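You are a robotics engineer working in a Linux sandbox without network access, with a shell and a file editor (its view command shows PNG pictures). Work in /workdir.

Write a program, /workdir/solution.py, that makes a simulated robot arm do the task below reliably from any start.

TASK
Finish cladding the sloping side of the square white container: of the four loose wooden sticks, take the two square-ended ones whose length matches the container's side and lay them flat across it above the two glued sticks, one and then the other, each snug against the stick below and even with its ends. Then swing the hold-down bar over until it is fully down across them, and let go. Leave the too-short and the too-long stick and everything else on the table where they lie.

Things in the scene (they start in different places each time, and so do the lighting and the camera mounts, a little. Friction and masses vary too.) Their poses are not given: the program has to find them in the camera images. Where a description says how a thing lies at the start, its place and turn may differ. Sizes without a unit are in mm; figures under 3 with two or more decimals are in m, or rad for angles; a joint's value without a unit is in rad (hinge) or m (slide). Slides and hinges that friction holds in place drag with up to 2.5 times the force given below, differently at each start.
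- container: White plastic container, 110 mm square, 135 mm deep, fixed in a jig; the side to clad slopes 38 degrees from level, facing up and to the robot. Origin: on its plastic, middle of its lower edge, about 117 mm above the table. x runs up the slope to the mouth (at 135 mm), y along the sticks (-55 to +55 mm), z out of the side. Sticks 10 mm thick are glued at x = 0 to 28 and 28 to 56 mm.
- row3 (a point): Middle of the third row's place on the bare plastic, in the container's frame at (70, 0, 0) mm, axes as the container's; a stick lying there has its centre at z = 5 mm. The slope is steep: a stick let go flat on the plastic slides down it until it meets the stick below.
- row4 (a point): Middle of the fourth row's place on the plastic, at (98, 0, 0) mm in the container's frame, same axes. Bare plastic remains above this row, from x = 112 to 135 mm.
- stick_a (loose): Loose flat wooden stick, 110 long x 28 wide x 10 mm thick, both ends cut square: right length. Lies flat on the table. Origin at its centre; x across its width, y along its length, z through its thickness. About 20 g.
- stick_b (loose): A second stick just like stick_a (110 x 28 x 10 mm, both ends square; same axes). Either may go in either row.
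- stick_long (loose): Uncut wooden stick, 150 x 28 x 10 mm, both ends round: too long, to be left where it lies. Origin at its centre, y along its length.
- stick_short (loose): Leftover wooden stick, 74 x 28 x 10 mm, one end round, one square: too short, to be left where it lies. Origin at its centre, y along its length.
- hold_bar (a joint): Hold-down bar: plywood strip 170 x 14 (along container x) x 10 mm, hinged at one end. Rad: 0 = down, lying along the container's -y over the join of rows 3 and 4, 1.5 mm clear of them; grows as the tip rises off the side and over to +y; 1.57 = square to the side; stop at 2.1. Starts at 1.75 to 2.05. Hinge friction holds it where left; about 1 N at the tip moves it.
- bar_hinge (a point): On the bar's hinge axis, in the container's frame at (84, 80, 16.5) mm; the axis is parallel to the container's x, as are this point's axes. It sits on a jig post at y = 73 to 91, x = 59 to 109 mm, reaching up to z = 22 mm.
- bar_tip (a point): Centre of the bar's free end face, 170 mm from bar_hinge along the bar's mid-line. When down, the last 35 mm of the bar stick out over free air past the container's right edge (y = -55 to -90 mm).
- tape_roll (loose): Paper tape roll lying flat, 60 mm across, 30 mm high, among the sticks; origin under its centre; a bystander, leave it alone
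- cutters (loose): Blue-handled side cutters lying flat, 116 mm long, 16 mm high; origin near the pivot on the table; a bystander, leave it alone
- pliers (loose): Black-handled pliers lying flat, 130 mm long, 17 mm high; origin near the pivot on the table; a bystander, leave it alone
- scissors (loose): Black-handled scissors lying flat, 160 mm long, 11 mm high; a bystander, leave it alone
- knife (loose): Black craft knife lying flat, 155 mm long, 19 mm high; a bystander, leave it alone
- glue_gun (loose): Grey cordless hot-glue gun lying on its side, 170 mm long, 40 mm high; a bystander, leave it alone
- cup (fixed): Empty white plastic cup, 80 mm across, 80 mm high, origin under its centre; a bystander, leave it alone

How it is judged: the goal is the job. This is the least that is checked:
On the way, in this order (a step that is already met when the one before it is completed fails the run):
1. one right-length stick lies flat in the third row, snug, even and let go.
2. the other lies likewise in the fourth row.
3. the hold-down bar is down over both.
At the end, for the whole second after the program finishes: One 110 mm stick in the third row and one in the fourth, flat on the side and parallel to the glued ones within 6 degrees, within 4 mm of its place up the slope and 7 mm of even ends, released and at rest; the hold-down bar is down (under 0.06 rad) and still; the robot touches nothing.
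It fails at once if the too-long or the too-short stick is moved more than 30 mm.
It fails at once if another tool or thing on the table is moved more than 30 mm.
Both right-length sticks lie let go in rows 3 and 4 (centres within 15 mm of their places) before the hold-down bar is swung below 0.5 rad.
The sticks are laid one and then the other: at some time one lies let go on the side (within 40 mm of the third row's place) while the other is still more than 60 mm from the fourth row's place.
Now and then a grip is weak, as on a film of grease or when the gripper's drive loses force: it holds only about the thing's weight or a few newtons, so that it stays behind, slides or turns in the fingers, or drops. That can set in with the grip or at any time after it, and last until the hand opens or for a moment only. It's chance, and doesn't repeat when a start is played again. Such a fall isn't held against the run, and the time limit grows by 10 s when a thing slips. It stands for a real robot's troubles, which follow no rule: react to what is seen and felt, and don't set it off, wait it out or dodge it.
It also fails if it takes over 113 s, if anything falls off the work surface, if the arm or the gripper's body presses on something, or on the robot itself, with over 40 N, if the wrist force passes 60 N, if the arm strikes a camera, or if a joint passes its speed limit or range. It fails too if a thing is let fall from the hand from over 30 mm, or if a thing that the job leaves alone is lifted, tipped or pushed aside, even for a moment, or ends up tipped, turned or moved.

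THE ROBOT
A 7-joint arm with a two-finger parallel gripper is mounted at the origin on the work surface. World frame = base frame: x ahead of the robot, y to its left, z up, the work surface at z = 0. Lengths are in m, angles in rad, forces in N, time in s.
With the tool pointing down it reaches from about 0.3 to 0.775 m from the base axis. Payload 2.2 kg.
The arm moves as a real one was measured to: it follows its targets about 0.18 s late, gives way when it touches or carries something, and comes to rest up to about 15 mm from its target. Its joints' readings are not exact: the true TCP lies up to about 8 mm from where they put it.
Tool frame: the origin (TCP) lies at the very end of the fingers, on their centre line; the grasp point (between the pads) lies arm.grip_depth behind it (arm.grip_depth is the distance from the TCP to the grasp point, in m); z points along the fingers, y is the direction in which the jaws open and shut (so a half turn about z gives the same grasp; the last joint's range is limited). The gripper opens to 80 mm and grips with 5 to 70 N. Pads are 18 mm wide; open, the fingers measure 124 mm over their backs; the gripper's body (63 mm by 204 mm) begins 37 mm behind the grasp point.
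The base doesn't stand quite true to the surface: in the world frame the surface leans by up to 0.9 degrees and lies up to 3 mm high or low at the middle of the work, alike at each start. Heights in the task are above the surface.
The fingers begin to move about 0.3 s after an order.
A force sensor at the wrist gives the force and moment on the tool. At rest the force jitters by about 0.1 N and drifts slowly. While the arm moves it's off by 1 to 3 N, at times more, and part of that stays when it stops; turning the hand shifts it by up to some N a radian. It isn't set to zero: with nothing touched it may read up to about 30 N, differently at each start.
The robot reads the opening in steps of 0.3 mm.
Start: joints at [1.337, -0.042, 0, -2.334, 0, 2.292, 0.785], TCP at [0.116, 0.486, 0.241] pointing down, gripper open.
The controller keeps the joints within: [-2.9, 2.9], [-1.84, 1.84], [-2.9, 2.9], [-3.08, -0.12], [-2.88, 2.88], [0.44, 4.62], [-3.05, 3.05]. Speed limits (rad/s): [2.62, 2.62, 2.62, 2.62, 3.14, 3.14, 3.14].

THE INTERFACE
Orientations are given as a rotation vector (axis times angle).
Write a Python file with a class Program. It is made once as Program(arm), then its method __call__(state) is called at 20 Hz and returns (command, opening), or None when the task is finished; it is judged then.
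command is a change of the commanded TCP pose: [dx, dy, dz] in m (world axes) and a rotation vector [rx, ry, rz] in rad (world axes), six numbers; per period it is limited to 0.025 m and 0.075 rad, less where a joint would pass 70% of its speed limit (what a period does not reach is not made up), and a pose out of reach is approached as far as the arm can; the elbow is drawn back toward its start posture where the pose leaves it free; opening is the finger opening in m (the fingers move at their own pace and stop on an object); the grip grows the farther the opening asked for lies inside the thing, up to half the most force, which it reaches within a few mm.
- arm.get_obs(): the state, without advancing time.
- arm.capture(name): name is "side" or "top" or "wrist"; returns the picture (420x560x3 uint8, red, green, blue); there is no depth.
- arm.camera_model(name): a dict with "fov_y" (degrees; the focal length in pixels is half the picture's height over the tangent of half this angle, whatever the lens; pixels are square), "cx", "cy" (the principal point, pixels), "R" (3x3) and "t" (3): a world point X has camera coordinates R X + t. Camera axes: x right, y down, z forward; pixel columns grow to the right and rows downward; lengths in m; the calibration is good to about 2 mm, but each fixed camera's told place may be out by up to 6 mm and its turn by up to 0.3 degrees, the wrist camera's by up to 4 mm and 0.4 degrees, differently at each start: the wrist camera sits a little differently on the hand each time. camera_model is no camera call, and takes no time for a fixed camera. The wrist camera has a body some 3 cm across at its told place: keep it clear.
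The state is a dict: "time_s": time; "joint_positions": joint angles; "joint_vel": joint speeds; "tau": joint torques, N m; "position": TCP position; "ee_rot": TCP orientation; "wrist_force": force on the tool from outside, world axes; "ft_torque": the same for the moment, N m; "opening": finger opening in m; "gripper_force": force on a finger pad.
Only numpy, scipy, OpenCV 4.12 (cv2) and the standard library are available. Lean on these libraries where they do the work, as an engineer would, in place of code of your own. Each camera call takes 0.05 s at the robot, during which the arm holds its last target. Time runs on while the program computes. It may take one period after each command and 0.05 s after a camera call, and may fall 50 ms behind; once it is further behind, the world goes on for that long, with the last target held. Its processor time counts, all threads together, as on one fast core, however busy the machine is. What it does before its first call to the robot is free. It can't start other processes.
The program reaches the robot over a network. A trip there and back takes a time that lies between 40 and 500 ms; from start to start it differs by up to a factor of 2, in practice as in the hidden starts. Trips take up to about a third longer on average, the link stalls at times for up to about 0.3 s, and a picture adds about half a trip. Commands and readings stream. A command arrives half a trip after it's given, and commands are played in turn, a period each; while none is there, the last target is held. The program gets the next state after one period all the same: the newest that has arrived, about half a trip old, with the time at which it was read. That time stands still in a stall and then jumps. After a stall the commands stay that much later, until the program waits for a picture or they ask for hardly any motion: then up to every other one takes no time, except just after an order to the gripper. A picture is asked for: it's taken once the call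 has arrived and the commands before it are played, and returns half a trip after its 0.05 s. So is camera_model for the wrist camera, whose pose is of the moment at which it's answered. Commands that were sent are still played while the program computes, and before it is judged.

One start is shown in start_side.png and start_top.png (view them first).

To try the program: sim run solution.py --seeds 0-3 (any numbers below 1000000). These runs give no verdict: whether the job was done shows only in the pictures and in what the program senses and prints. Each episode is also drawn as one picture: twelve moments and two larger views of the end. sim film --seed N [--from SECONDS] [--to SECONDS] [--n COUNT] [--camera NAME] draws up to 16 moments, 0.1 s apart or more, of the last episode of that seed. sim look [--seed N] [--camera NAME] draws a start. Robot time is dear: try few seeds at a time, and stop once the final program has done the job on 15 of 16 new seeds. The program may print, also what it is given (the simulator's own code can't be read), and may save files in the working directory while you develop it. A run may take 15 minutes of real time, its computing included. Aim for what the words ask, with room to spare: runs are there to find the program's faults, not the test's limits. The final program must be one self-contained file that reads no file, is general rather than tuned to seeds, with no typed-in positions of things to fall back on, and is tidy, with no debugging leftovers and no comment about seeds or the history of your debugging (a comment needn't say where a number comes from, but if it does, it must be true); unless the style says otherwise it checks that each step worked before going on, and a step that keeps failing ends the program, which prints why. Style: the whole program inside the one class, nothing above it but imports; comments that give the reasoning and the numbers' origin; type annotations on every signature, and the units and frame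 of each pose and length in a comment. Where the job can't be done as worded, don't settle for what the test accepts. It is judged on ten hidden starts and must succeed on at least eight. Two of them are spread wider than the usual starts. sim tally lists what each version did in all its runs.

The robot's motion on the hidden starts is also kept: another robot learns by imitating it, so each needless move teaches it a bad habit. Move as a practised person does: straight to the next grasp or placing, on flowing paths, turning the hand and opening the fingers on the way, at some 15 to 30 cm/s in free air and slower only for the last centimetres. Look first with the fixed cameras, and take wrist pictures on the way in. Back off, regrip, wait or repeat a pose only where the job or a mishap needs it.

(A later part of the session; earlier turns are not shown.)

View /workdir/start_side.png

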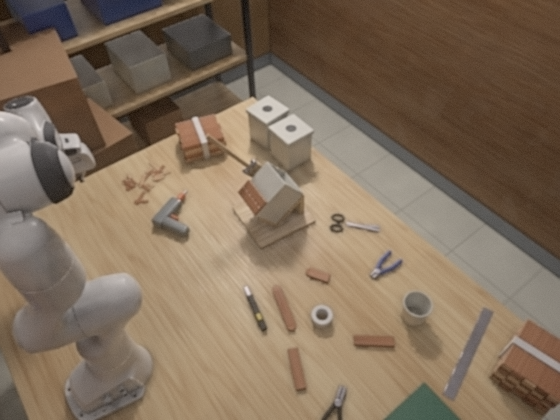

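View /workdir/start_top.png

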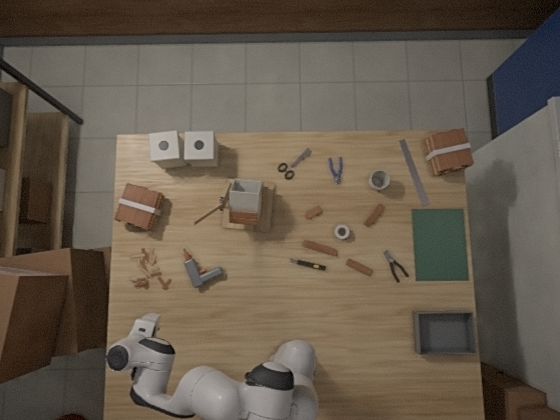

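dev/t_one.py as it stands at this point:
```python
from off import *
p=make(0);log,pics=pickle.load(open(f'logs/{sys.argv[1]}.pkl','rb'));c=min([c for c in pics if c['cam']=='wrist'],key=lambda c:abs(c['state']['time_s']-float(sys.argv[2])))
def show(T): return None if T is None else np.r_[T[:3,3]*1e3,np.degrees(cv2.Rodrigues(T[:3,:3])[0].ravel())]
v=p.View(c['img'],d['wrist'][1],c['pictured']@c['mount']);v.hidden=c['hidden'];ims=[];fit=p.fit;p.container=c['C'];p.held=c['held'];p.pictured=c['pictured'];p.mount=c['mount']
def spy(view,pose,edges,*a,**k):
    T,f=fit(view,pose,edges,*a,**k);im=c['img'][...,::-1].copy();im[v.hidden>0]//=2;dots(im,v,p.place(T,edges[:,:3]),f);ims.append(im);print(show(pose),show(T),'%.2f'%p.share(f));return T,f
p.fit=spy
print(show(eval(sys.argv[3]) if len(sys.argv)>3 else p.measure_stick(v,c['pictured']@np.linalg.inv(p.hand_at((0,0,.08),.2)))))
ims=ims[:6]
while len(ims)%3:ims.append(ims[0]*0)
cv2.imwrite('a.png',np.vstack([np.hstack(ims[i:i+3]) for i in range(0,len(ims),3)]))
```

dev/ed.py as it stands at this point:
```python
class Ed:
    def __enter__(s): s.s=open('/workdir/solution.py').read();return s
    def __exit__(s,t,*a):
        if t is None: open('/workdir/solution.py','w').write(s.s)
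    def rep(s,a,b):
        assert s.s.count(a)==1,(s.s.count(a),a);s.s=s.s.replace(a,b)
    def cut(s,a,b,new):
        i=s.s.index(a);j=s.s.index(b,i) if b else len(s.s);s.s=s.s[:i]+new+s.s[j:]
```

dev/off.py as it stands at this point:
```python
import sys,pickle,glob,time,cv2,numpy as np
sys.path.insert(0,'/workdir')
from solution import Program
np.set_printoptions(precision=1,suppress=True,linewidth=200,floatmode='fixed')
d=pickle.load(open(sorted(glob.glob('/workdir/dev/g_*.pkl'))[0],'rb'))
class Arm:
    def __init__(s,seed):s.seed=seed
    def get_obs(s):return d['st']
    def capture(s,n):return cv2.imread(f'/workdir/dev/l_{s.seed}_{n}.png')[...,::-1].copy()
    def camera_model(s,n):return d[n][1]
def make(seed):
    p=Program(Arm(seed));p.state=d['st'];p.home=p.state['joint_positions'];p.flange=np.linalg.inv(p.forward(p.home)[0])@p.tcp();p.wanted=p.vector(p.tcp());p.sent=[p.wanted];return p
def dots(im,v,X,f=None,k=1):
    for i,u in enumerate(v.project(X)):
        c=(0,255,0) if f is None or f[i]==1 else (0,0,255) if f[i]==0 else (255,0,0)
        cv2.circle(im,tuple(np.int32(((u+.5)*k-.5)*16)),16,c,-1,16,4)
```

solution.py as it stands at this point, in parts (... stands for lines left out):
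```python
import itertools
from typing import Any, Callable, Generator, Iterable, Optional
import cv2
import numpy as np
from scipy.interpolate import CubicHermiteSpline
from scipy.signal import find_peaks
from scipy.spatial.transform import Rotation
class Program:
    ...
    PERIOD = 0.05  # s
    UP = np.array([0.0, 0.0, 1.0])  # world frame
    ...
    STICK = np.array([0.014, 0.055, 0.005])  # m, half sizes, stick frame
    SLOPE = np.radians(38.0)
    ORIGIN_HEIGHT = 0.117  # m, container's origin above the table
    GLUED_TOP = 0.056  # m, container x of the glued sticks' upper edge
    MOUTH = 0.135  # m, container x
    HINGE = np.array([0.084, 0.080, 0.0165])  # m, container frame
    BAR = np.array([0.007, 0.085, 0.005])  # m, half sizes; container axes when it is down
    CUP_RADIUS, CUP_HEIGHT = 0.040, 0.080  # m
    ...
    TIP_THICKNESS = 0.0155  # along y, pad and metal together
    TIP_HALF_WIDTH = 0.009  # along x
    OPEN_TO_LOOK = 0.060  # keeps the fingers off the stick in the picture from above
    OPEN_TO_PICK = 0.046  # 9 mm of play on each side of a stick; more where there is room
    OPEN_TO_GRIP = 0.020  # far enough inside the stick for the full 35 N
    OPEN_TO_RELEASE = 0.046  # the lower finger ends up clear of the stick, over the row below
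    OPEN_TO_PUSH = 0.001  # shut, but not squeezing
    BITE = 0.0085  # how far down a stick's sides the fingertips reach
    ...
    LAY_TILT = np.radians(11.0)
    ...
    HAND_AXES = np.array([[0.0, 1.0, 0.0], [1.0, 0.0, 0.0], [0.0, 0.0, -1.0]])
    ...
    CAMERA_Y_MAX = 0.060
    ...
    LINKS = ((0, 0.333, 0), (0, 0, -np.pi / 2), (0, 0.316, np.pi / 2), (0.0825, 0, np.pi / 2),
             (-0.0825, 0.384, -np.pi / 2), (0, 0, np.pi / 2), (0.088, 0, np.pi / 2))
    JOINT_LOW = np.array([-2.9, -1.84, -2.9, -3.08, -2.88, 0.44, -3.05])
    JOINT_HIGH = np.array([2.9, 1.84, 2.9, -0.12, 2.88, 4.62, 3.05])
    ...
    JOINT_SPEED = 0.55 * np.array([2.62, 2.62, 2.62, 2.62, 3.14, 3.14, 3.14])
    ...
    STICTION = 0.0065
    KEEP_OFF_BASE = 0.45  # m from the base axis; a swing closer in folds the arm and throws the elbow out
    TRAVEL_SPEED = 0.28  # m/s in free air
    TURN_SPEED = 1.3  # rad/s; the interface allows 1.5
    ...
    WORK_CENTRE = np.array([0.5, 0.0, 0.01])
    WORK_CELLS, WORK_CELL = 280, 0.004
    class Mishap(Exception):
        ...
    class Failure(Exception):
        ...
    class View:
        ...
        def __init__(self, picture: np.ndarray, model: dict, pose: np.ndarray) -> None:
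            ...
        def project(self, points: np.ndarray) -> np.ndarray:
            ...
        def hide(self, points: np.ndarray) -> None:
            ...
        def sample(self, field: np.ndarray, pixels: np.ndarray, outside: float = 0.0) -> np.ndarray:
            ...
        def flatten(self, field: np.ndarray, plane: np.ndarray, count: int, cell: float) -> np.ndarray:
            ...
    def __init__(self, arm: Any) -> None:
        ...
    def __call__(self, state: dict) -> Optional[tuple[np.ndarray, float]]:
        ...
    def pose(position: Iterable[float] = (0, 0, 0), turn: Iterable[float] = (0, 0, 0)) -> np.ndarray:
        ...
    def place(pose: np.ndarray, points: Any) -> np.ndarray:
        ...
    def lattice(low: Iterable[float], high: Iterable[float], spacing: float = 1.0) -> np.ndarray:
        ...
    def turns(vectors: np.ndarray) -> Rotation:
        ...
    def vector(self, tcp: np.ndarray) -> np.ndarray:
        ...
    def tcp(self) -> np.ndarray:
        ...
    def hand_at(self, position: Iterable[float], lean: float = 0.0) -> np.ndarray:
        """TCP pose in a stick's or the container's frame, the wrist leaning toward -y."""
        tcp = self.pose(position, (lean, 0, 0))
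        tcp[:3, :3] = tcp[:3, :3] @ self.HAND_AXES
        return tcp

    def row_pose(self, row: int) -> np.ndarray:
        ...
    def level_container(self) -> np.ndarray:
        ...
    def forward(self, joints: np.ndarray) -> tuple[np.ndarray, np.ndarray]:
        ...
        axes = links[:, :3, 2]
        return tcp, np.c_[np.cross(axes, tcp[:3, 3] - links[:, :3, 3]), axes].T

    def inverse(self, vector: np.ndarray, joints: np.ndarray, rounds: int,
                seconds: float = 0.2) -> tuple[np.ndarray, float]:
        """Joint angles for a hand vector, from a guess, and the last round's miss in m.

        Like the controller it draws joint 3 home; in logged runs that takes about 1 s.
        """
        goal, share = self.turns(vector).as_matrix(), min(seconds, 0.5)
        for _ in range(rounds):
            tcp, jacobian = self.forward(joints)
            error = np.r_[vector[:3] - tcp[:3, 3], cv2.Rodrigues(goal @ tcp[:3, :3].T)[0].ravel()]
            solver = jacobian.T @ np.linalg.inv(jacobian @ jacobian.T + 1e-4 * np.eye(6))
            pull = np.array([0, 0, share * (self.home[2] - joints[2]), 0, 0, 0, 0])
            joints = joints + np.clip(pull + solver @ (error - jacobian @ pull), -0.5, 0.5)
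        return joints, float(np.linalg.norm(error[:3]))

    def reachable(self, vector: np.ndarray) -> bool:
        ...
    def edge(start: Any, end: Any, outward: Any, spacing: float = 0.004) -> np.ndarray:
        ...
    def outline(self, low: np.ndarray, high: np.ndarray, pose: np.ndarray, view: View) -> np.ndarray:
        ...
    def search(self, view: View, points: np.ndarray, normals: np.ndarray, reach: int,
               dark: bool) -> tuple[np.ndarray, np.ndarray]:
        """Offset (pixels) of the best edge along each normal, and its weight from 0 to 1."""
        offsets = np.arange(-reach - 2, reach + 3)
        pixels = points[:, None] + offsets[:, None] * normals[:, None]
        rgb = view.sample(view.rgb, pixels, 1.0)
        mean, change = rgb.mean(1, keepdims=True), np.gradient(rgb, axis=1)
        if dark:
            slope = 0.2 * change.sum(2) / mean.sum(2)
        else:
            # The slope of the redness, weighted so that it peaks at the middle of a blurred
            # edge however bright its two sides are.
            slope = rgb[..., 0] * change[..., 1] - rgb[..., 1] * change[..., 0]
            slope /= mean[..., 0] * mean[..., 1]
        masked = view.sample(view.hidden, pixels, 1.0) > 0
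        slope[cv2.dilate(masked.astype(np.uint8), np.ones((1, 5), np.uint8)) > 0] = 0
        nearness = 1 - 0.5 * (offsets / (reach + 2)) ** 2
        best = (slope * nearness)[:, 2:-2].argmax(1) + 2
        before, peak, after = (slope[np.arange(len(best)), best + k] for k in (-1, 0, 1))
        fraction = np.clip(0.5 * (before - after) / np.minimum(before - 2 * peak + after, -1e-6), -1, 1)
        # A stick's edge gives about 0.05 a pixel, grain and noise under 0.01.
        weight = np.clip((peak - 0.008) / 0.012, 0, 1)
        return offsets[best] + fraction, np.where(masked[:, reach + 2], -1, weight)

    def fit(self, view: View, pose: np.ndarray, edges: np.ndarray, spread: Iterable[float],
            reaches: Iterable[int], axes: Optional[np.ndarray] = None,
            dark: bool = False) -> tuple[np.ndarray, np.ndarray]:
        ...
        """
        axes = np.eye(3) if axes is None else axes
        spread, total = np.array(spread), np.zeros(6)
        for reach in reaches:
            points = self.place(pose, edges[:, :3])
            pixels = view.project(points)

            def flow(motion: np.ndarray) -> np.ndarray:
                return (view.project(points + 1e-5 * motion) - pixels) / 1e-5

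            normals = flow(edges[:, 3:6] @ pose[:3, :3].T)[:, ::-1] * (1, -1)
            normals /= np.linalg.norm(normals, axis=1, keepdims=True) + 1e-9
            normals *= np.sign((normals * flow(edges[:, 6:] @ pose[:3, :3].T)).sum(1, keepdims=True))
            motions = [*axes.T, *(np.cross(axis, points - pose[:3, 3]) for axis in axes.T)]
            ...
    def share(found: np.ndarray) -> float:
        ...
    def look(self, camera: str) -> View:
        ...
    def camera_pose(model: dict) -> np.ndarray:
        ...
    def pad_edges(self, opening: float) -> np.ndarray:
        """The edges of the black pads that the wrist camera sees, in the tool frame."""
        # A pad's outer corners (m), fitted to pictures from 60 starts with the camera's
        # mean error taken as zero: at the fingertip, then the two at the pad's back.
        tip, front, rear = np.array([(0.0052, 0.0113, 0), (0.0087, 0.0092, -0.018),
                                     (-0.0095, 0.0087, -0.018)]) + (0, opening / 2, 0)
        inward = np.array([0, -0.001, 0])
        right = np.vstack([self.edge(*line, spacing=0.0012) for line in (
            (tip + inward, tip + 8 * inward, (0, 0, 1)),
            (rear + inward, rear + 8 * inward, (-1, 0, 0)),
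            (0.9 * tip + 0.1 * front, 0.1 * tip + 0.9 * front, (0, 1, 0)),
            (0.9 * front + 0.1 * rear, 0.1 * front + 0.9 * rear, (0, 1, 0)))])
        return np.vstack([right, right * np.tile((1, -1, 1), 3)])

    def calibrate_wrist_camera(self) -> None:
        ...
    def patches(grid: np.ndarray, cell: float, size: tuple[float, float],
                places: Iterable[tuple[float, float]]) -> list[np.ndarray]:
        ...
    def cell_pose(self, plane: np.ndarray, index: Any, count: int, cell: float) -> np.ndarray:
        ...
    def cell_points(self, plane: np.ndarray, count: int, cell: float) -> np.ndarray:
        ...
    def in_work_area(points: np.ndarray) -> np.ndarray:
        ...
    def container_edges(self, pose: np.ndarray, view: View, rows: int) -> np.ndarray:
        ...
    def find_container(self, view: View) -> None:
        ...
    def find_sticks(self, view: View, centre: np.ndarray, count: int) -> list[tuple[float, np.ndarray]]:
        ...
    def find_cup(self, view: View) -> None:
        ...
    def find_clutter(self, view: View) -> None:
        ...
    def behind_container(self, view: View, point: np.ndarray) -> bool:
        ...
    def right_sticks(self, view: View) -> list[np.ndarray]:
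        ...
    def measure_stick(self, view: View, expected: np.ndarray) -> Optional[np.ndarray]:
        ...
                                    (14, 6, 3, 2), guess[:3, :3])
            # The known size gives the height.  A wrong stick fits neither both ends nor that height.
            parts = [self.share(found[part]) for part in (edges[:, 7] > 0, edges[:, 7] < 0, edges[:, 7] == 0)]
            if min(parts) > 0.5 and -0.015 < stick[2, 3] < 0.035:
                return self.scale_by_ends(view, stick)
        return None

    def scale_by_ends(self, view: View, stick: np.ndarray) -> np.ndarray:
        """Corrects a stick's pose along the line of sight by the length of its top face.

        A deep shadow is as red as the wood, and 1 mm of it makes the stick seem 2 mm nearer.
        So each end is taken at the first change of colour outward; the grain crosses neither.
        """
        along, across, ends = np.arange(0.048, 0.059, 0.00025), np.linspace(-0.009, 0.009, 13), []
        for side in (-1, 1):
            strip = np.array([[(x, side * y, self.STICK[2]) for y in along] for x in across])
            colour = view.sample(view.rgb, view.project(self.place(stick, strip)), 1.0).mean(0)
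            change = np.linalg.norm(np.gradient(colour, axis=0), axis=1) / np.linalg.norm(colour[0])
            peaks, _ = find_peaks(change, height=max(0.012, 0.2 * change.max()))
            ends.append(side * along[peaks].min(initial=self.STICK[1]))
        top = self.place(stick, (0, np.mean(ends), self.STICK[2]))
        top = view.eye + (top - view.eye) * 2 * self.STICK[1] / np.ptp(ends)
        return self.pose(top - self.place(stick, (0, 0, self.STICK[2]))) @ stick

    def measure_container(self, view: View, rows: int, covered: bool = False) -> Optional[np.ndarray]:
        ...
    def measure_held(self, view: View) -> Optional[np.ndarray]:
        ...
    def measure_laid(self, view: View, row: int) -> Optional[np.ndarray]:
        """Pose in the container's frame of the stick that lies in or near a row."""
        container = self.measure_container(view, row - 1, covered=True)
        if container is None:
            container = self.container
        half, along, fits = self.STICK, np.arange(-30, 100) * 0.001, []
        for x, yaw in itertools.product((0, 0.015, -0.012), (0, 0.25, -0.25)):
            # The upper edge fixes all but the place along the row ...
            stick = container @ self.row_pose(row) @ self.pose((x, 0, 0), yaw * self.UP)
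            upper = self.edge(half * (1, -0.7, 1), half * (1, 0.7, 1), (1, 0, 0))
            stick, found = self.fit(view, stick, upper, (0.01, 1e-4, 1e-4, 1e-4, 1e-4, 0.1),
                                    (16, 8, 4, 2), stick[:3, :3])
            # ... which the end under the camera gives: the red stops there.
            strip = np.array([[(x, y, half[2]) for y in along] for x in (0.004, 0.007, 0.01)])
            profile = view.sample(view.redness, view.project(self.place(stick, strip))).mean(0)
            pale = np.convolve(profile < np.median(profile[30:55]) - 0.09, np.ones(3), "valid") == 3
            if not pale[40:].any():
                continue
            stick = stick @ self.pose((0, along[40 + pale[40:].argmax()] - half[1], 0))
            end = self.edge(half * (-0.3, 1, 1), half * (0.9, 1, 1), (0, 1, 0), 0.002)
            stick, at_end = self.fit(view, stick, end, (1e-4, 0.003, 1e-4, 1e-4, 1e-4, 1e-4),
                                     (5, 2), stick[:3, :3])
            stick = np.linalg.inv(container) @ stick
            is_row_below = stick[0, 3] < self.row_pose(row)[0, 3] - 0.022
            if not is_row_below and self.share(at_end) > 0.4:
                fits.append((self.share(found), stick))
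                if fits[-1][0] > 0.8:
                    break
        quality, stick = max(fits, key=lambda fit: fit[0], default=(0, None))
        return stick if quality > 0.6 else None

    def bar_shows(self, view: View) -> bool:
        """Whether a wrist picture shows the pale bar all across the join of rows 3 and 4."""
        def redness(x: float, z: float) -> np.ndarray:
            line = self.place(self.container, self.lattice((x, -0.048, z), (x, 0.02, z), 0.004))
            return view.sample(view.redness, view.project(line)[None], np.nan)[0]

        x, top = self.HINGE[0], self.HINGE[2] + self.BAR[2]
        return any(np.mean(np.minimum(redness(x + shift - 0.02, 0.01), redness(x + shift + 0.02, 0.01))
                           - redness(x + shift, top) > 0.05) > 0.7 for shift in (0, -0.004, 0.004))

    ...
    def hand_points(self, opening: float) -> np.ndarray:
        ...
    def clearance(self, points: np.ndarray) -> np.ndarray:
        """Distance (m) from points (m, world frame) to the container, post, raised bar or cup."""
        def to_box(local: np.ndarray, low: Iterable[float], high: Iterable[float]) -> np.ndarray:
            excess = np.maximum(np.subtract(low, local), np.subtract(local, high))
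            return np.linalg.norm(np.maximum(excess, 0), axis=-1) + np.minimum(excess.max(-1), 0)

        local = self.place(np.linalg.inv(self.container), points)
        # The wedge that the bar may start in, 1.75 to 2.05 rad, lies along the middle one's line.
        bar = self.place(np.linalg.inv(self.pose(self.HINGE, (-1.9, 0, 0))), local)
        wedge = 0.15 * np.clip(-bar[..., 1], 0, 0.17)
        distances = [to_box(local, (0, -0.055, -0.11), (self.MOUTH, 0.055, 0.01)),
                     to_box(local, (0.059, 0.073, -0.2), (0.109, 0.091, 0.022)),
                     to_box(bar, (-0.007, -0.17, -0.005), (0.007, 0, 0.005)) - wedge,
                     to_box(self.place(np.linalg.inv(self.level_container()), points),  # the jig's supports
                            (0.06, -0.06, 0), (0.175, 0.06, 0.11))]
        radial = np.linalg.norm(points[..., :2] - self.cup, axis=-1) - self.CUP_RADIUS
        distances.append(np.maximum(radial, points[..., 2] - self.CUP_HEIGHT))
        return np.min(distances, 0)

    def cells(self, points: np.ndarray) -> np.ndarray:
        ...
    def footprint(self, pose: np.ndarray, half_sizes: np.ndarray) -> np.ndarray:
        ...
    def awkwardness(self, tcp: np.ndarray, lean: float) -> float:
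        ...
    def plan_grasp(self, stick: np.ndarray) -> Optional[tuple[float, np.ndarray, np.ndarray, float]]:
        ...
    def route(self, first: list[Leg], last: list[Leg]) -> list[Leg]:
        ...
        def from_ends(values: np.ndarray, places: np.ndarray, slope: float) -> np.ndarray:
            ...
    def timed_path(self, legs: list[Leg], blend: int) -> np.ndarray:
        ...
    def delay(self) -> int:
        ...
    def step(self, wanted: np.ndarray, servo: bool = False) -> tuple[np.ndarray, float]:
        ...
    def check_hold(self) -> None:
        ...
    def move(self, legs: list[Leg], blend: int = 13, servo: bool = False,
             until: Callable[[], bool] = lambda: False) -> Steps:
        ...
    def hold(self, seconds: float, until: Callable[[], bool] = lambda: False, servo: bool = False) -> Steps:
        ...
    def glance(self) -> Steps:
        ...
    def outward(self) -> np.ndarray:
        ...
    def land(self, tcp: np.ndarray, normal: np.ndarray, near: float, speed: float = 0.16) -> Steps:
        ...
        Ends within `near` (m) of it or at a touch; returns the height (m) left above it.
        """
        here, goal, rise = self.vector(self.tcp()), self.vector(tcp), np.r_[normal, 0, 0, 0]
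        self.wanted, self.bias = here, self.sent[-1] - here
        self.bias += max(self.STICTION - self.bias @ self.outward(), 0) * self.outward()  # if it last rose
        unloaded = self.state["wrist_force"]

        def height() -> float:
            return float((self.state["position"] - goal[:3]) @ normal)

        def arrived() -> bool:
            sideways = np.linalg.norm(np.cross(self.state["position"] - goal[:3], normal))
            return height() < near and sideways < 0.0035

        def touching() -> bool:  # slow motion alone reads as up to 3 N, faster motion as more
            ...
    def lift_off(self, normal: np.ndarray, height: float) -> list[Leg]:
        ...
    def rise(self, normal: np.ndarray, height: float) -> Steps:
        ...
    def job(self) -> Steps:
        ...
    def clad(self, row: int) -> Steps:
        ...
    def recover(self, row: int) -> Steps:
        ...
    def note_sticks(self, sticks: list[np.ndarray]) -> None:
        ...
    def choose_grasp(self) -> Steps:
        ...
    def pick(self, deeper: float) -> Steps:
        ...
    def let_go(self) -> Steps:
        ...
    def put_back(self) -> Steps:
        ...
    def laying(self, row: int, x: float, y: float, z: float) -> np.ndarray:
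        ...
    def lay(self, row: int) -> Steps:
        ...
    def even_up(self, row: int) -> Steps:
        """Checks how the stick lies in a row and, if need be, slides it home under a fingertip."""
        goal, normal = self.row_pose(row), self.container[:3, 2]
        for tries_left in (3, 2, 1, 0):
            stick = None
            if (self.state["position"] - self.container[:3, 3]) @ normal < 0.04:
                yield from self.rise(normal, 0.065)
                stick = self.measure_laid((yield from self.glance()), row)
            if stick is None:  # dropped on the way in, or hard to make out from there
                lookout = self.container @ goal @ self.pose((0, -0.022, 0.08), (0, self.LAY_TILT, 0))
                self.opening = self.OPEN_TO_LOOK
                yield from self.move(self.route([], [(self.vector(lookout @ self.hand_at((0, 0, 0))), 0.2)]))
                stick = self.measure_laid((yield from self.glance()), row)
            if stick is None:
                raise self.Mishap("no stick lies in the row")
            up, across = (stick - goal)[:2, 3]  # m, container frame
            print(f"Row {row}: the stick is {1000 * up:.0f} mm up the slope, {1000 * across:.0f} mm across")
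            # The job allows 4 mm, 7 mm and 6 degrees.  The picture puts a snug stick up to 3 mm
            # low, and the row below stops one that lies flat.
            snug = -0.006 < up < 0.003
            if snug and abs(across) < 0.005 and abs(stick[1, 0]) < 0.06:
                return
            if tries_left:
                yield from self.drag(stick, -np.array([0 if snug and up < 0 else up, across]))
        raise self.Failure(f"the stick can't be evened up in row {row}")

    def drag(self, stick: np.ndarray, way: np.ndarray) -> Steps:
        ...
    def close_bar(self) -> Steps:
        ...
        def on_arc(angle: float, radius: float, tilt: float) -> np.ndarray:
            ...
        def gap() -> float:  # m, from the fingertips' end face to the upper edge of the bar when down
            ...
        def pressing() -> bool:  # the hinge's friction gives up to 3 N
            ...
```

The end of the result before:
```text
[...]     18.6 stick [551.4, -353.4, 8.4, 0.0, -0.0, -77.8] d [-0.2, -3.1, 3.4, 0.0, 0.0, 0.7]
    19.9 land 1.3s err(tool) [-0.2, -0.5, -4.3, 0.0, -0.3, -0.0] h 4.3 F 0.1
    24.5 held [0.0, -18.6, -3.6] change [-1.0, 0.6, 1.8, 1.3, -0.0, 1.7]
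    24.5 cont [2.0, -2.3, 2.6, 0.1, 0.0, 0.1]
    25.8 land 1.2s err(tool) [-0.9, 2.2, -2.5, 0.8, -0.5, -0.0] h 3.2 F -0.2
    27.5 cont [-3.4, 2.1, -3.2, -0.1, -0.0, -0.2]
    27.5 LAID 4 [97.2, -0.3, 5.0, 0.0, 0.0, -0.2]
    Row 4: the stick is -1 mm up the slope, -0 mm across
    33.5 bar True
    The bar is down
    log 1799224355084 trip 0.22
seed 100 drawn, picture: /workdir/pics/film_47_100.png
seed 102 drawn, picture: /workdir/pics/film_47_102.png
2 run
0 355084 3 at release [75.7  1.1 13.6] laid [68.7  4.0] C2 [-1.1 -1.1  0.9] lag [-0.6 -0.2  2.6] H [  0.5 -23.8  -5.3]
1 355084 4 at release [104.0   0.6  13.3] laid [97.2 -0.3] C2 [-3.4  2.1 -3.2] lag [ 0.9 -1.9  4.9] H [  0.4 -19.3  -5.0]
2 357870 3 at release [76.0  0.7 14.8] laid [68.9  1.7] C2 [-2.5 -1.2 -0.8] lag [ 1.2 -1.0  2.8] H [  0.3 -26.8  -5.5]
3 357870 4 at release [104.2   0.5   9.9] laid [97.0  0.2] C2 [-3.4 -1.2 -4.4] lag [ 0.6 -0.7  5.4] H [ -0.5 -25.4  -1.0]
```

```bash
cd /workdir/dev; python t_one.py 1799224355084 15.1 "p.measure_laid(v,3)"; python - <<'E'
import cv2
a=cv2.imread('a.png');f=cv2.imread('../pics/film_47_102.png')[675:,:600]
c=cv2.resize(a[90:250,100:420],None,fx=3.5,fy=3.5,interpolation=cv2.INTER_CUBIC);d=cv2.resize(a[510:670,100:420] if a.shape[0]>420 else a[90:250,660:980],None,fx=3.5,fy=3.5,interpolation=cv2.INTER_CUBIC)
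import numpy as np
f=cv2.resize(f,(747,560));cv2.imwrite('c.png',np.vstack([np.hstack([c,f]),np.hstack([d,f*0])]))
E
```

View /workdir/dev/c.png

```text
[417.5 267.8 118.9  -1.9 -38.0  -5.7] [415.9 266.9 119.0  -1.9 -38.0  -5.8] 0.97
[417.5 267.8 118.9  -1.9 -38.0  -5.7] [415.9 266.9 119.0  -1.9 -38.0  -5.8] 0.97
[467.7 261.4 166.0  -1.9 -38.0  -5.8] [466.7 261.5 165.2  -1.8 -38.0  -6.0] 1.00
[467.3 266.5 165.3  -1.8 -38.0  -6.0] [467.1 265.5 165.3  -1.8 -38.0  -6.0] 0.88
[68.7  4.0  5.0  0.0  0.0 -0.2]
```

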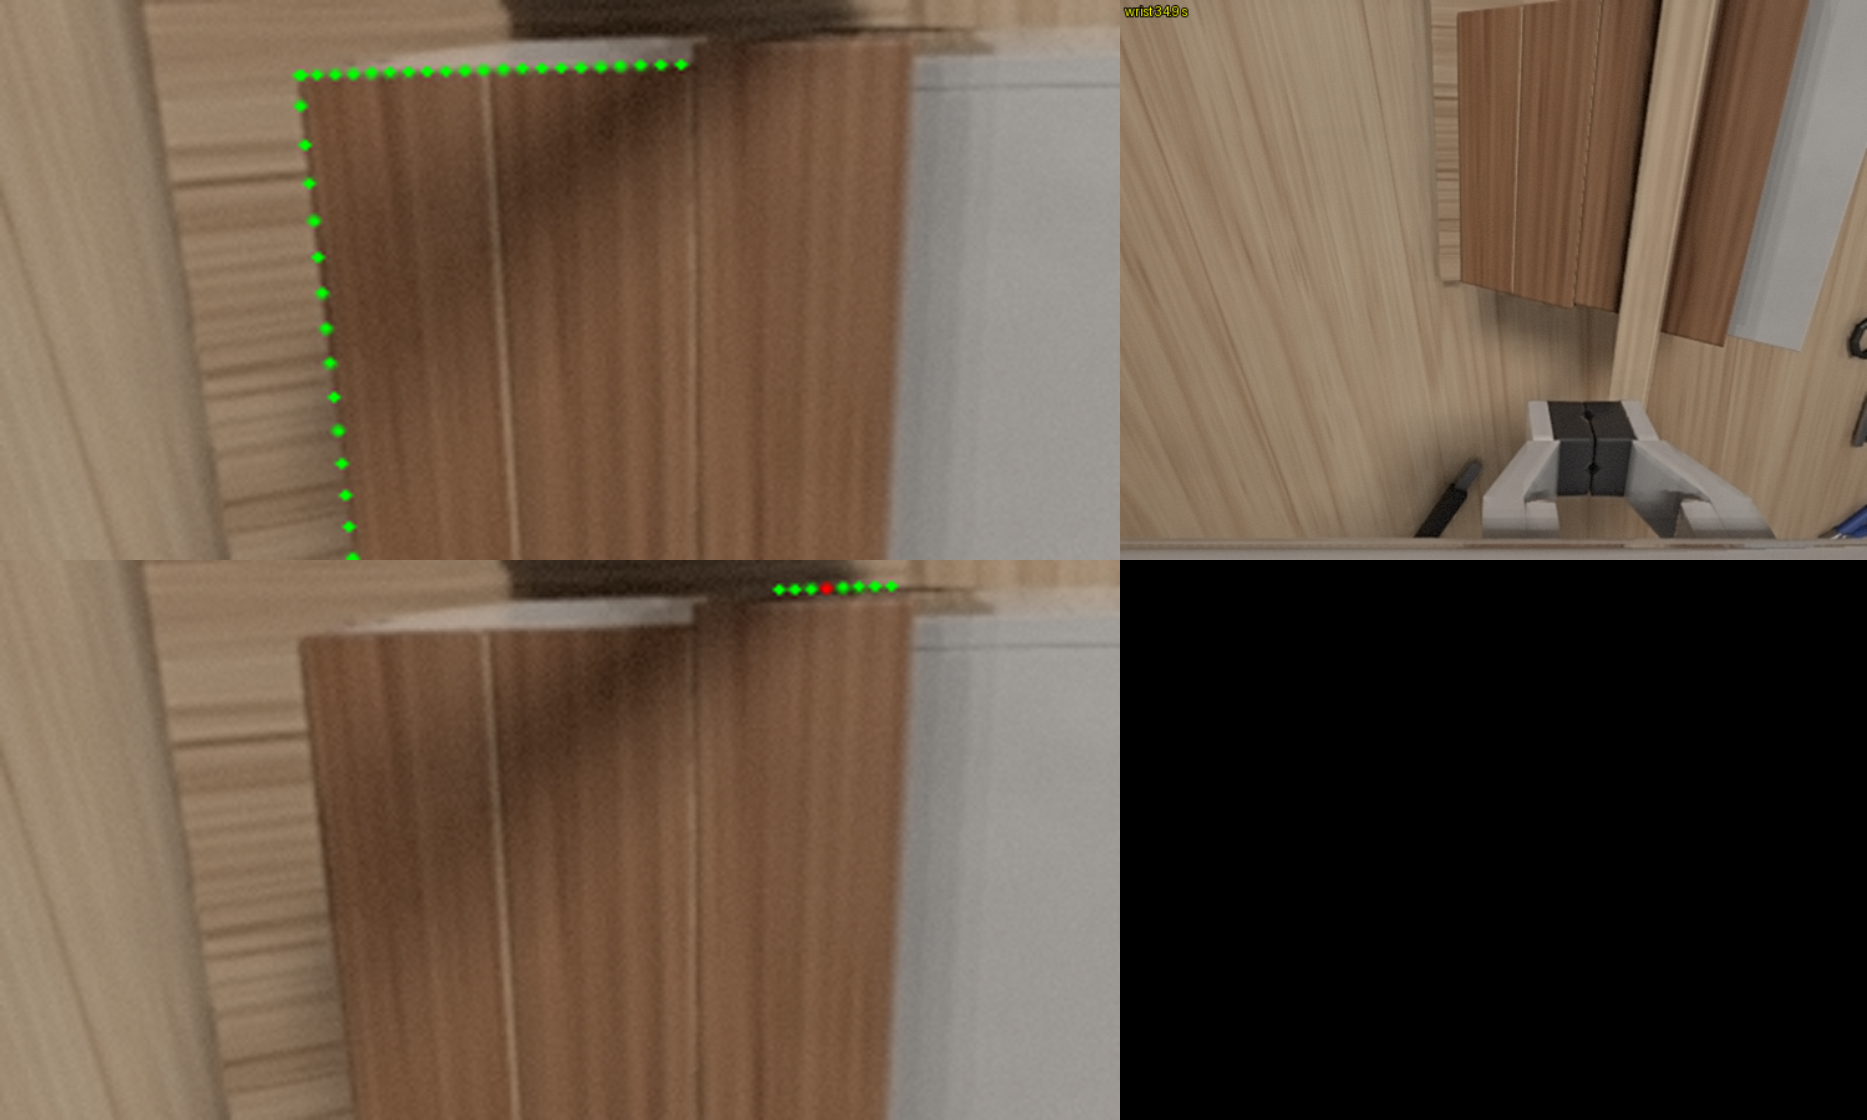

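```bash
cd /workdir && cat > dev/e13.py <<'E'
import sys; sys.path.insert(0,'dev')
from ed import Ed
with Ed() as e:
    R=e.rep
    e.cut('    def scale_by_ends','        top = self.place(stick, (0, np.mean(ends)','''    def find_end(self, view: View, stick: np.ndarray, side: int) -> float:
        """The y (m, stick frame) at which the top face of a fitted stick ends, on the side -1 or +1.

        A deep shadow is as red as the wood, so a fitted end may lie a few mm too far out.
        The true one is the first change of colour outward; the grain runs the other way.
        """
        along, across = np.arange(0.048, 0.059, 0.00025), np.linspace(-0.009, 0.009, 13)
        strip = np.array([[(x, side * y, self.STICK[2]) for y in along] for x in across])
        colour = view.sample(view.rgb, view.project(self.place(stick, strip)), 1.0).mean(0)
        change = np.linalg.norm(np.gradient(colour, axis=0), axis=1) / np.linalg.norm(colour[0])
        peaks, _ = find_peaks(change, height=max(0.012, 0.2 * change.max()))
        return side * along[peaks].min(initial=self.STICK[1])

    def scale_by_ends(self, view: View, stick: np.ndarray) -> np.ndarray:
        """Corrects a stick's pose along the line of sight by its length: 1 mm of it is 2 mm of height."""
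        ends = [self.find_end(view, stick, side) for side in (-1, 1)]
''')
    R('''            stick = np.linalg.inv(container) @ stick
''','''            stick = stick @ self.pose((0, self.find_end(view, stick, 1) - half[1], 0))
            stick = np.linalg.inv(container) @ stick
''')
E
python dev/e13.py; cd dev; cat > t_l.py <<'E'
from off import *
p=make(0);ims=[];F=p.find_end
for f in sorted(glob.glob('logs/*'))[17:]:
  log,pics=pickle.load(open(f,'rb'));row=3
  for c in pics[2:]:
    if c['cam']!='wrist':continue
    b=[l for l in log if l['time_s']<c['state']['time_s']-.01][-1]
    if 'even_up' not in b['tag']:continue
    v=p.View(c['img'],d['wrist'][1],c['pictured']@c['mount']);v.hidden=c['hidden'];p.container=c['C']
    row=3 if p.place(np.linalg.inv(c['C']),c['state']['position'])[0]<.092 else 4
    p.find_end=lambda *a:.055;A=p.measure_laid(v,row);p.find_end=F;B=p.measure_laid(v,row)
    if A is None:continue
    C=p.measure_container(v,row-1,covered=True);C=c['C'] if C is None else C
    im=v.flatten(c['img'][...,::-1].astype(np.float32),C@p.pose((.028*(row-1),B[1,3]+.055,.01)),200,.00033)[::-1][70:130].astype(np.uint8).copy();im[29:31,100::12]=(0,255,0)
    k=int(30+B[1,3]/.00033)
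    if 0<k<60:im[k,:40:6]=(0,0,255)
    cv2.putText(im,'%.1f>%.1f'%(A[1,3]*1e3,B[1,3]*1e3),(90,55),0,.45,(0,255,255));ims.append(im)
while len(ims)%6:ims.append(ims[0]*0)
cv2.imwrite('a.png',cv2.resize(np.vstack([np.hstack(ims[i:i+6]) for i in range(0,len(ims),6)]),None,fx=1.6,fy=1.6))
E
python t_l.py
```

View /workdir/dev/a.png

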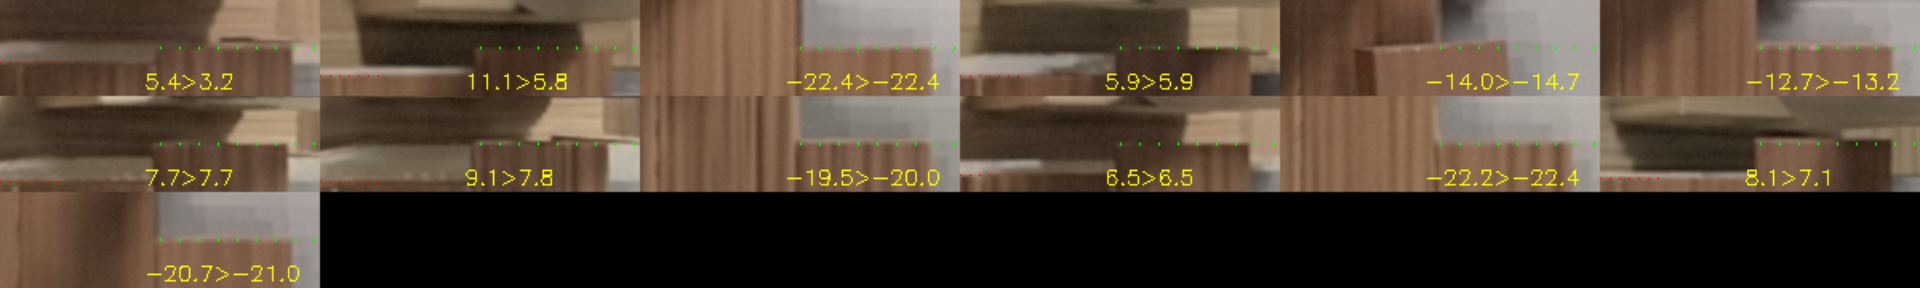

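```bash
cd /workdir/dev; sed -i "s/-.01\]\[-1\]/-.01][-2]/" t_l.py; python t_l.py
```

View /workdir/dev/a.png

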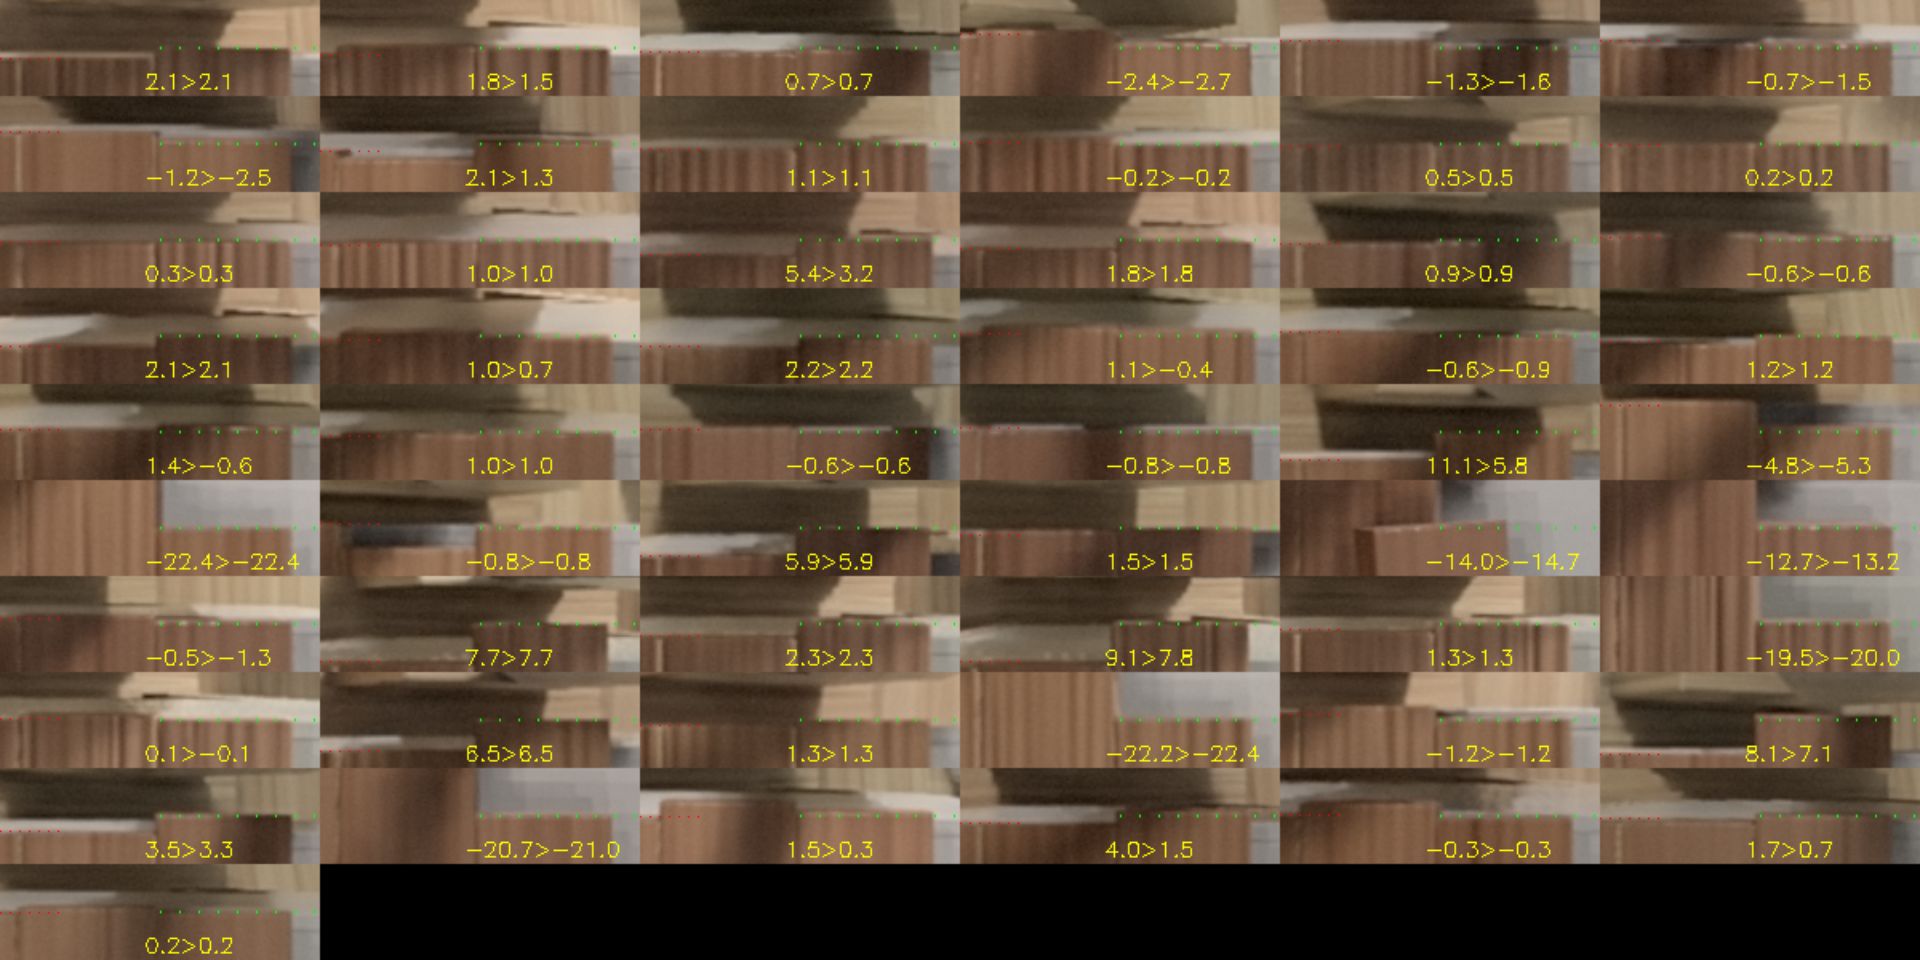

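```bash
cd /workdir && cat > dev/e14.py <<'E'
import sys; sys.path.insert(0,'dev')
from ed import Ed
with Ed() as e:
    R=e.rep
    R('''print(f"Row {row}: the stick is {1000 * up:.0f} mm up the slope, {1000 * across:.0f} mm across")''','''print(f"Row {row}: the stick is {round(1000 * up)} mm up the slope, {round(1000 * across)} mm across")''')
    R('''        Like the controller it draws joint 3 home; in logged runs that takes about 1 s.''','''        Like the controller it draws joint 3 home, for some seconds a round; in logged runs the
        whole way takes about 1 s.''')
    R('''        """TCP pose in a stick's or the container's frame, the wrist leaning toward -y."""''','''        """TCP pose at a position (m) in a thing's frame, with the wrist leaning (rad) toward its -y."""''')
    R('''        """The edges of the black pads that the wrist camera sees, in the tool frame."""''','''        """The edges of the black pads that the wrist camera sees at an opening (m), in the tool frame."""''')
    R('''        def redness(x: float, z: float) -> np.ndarray:
''','''        def redness(x: float, z: float) -> np.ndarray:  # along a line at x and z (m, container frame)
''')
    R('''        def to_box(local: np.ndarray, low: Iterable[float], high: Iterable[float]) -> np.ndarray:
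''','''        def to_box(local: np.ndarray, low: Iterable[float], high: Iterable[float]) -> np.ndarray:
            # Signed distance (m) from points to a box between two corners, all in the box's frame.
''')
    R('''            def flow(motion: np.ndarray) -> np.ndarray:
''','''            def flow(motion: np.ndarray) -> np.ndarray:  # pixels per m of a motion in the world frame
''')
    R('''        def height() -> float:
''','''        def height() -> float:  # m, above the goal
''')
    R('''        """Offset (pixels) of the best edge along each normal, and its weight from 0 to 1."""''','''        """Offset (pixels) of the best edge along each normal, and its weight from 0 to 1 (-1 if masked)."""''')
    R("# The wedge that the bar may start in, 1.75 to 2.05 rad, lies along the middle one's line.","# The bar may start anywhere in a wedge of 0.15 rad to either side of 1.9 rad.")
E
python dev/e14.py; python - <<'E'
import ast
t=ast.parse(open('/workdir/solution.py').read())
print([type(n).__name__ for n in t.body])
for n in ast.walk(t):
    if isinstance(n,ast.FunctionDef):
        if n.returns is None or any(a.annotation is None and a.arg!='self' for a in n.args.args):print('unannotated',n.name)
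s=open('/workdir/solution.py').read()
for n in t.body[-1].body:
    names=[n.name] if hasattr(n,'name') else [x.id for g in getattr(n,'targets',[]) for x in ast.walk(g) if isinstance(x,ast.Name)]
    for x in names:
        if s.count(x)<2:print('unused',x)
E
grep -n -i "seed\|debug" solution.py; awk 'length>114' solution.py; sed -n '/def hold(/,/- the job/p' solution.py; sim run solution.py --seeds 200-203
```

```text
['Import', 'ImportFrom', 'Import', 'Import', 'ImportFrom', 'ImportFrom', 'ImportFrom', 'ClassDef']
unused __call__
    def hold(self, seconds: float, until: Callable[[], bool] = lambda: False, servo: bool = False) -> Steps:
        """Keeps the target for a time; returns whether the condition came true before that."""
        for _ in range(round(seconds / self.PERIOD)):
            if until():
                return True
            self.check_hold()
            if servo:
                yield self.step(self.wanted, True)
            else:
                self.sent.append(self.sent[-1])
                yield np.zeros(6), self.opening
        return False

    def glance(self) -> Steps:
        """Returns a wrist picture taken at the end of a move, once the arm has nearly caught up."""
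        yield from self.hold(0.1)
        view = self.look("wrist")
        self.check_hold()
        # Lag and friction explain 14 mm and 0.04 rad; the rest is motion that the controller dropped.
        offset = (self.sent[-1] - self.vector(self.tcp())).reshape(2, 3)
        dropped = offset * np.maximum(1 - (0.014, 0.04) / (np.linalg.norm(offset, axis=1) + 1e-9), 0)[:, None]
        self.sent = [self.sent[-1] - dropped.ravel()] * len(self.sent)
        return view

    def outward(self) -> np.ndarray:
        """Change of the hand vector for 1 m straight away from the base axis."""
        return np.r_[self.wanted[:2] / np.linalg.norm(self.wanted[:2]), 0, 0, 0, 0]

    def land(self, tcp: np.ndarray, normal: np.ndarray, near: float, speed: float = 0.16) -> Steps:
        """Comes down against a direction (world frame) onto a TCP pose, at some m/s at first.

        Ends within `near` (m) of it or at a touch; returns the height (m) left above it.
        """
        here, goal, rise = self.vector(self.tcp()), self.vector(tcp), np.r_[normal, 0, 0, 0]
        self.wanted, self.bias = here, self.sent[-1] - here
        self.bias += max(self.STICTION - self.bias @ self.outward(), 0) * self.outward()  # if it last rose
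        unloaded = self.state["wrist_force"]

        def height() -> float:  # m, above the goal
            return float((self.state["position"] - goal[:3]) @ normal)

        def arrived() -> bool:
            sideways = np.linalg.norm(np.cross(self.state["position"] - goal[:3], normal))
            return height() < near and sideways < 0.0035

        def touching() -> bool:  # slow motion alone reads as up to 3 N, faster motion as more
            return (self.state["wrist_force"] - unloaded) @ normal > (5.0 if height() < 0.03 else 12.0)

        # Sideways errors are taken out above the neighbours.  The arm is heavy, so a touch
        # at 5 cm/s gives over 30 N: the last centimetre goes at half that.
        legs = [(goal + max(0.4 * height(), 0.012) * rise, speed), (goal + 0.012 * rise, min(speed, 0.1)),
                (goal, 0.025)]
        yield from self.move(legs, 7, True, touching)
        yield from self.hold(2.0, lambda: arrived() or touching(), True)
        if touching():  # press no further
            shortfall = (height() - (self.wanted - goal) @ rise) * rise
            self.wanted, self.bias = self.wanted + shortfall, self.bias - shortfall
        return height()

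    def lift_off(self, normal: np.ndarray, height: float) -> list[Leg]:
        """Legs that leave a surface by a height (m) along its normal (world frame).

        As the joints reverse, friction's offset changes sides.  The first leg makes up for that,
        or the hand would swerve outward.
        """
        start, rise = self.sent[-1] - 1.6 * self.STICTION * self.outward(), np.r_[normal, 0, 0, 0]
        return [(start + 0.005 * rise, 0.12), (start + 0.017 * rise, 0.1), (start + height * rise, 0.2)]

    def rise(self, normal: np.ndarray, height: float) -> Steps:
        """Leaves a surface by a height (m) along its normal (world frame)."""
        yield from self.move(self.lift_off(normal, height), 5)

    # ------------------------------------------------------------------ the job
seed 200: ran (34.34 s, 0.23 s of it while the program computed)
  peaks (forces smoothed over 0.04 s; joint_speed as a share of its limit): {'wrist_N': 13.69, 'joint_speed': 0.39}
  printed:
    Row 3: the stick is -1 mm up the slope, 1 mm across
    Row 4: the stick is -1 mm up the slope, -1 mm across
    The bar is down
seed 201: ran (36.1 s, 0.3 s of it while the program computed)
  peaks (forces smoothed over 0.04 s; joint_speed as a share of its limit): {'wrist_N': 7.67, 'joint_speed': 0.53}
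  printed:
    Row 3: the stick is -1 mm up the slope, -2 mm across
    Row 4: the stick is -1 mm up the slope, -1 mm across
    The bar is down
seed 202: ran (34.15 s, 0.24 s of it while the program computed)
  peaks (forces smoothed over 0.04 s; joint_speed as a share of its limit): {'wrist_N': 8.16, 'joint_speed': 0.52}
  printed:
    Row 3: the stick is -1 mm up the slope, -2 mm across
    Row 4: the stick is -1 mm up the slope, 0 mm across
    The bar is down
seed 203: ran (41.03 s, 0.28 s of it while the program computed)
  peaks (forces smoothed over 0.04 s; joint_speed as a share of its limit): {'wrist_N': 11.04, 'joint_speed': 0.55}
  printed:
    Row 3: the stick slipped out of the fingers
    Row 3: the stick is -1 mm up the slope, 2 mm across
    Row 4: the stick is -1 mm up the slope, 0 mm across
    The bar is down
seed 200 drawn, picture: /workdir/pics/film_51_200.png
seed 201 drawn, picture: /workdir/pics/film_51_201.png
seed 202 drawn, picture: /workdir/pics/film_51_202.png
seed 203 drawn, picture: /workdir/pics/film_51_203.png
4 run
```

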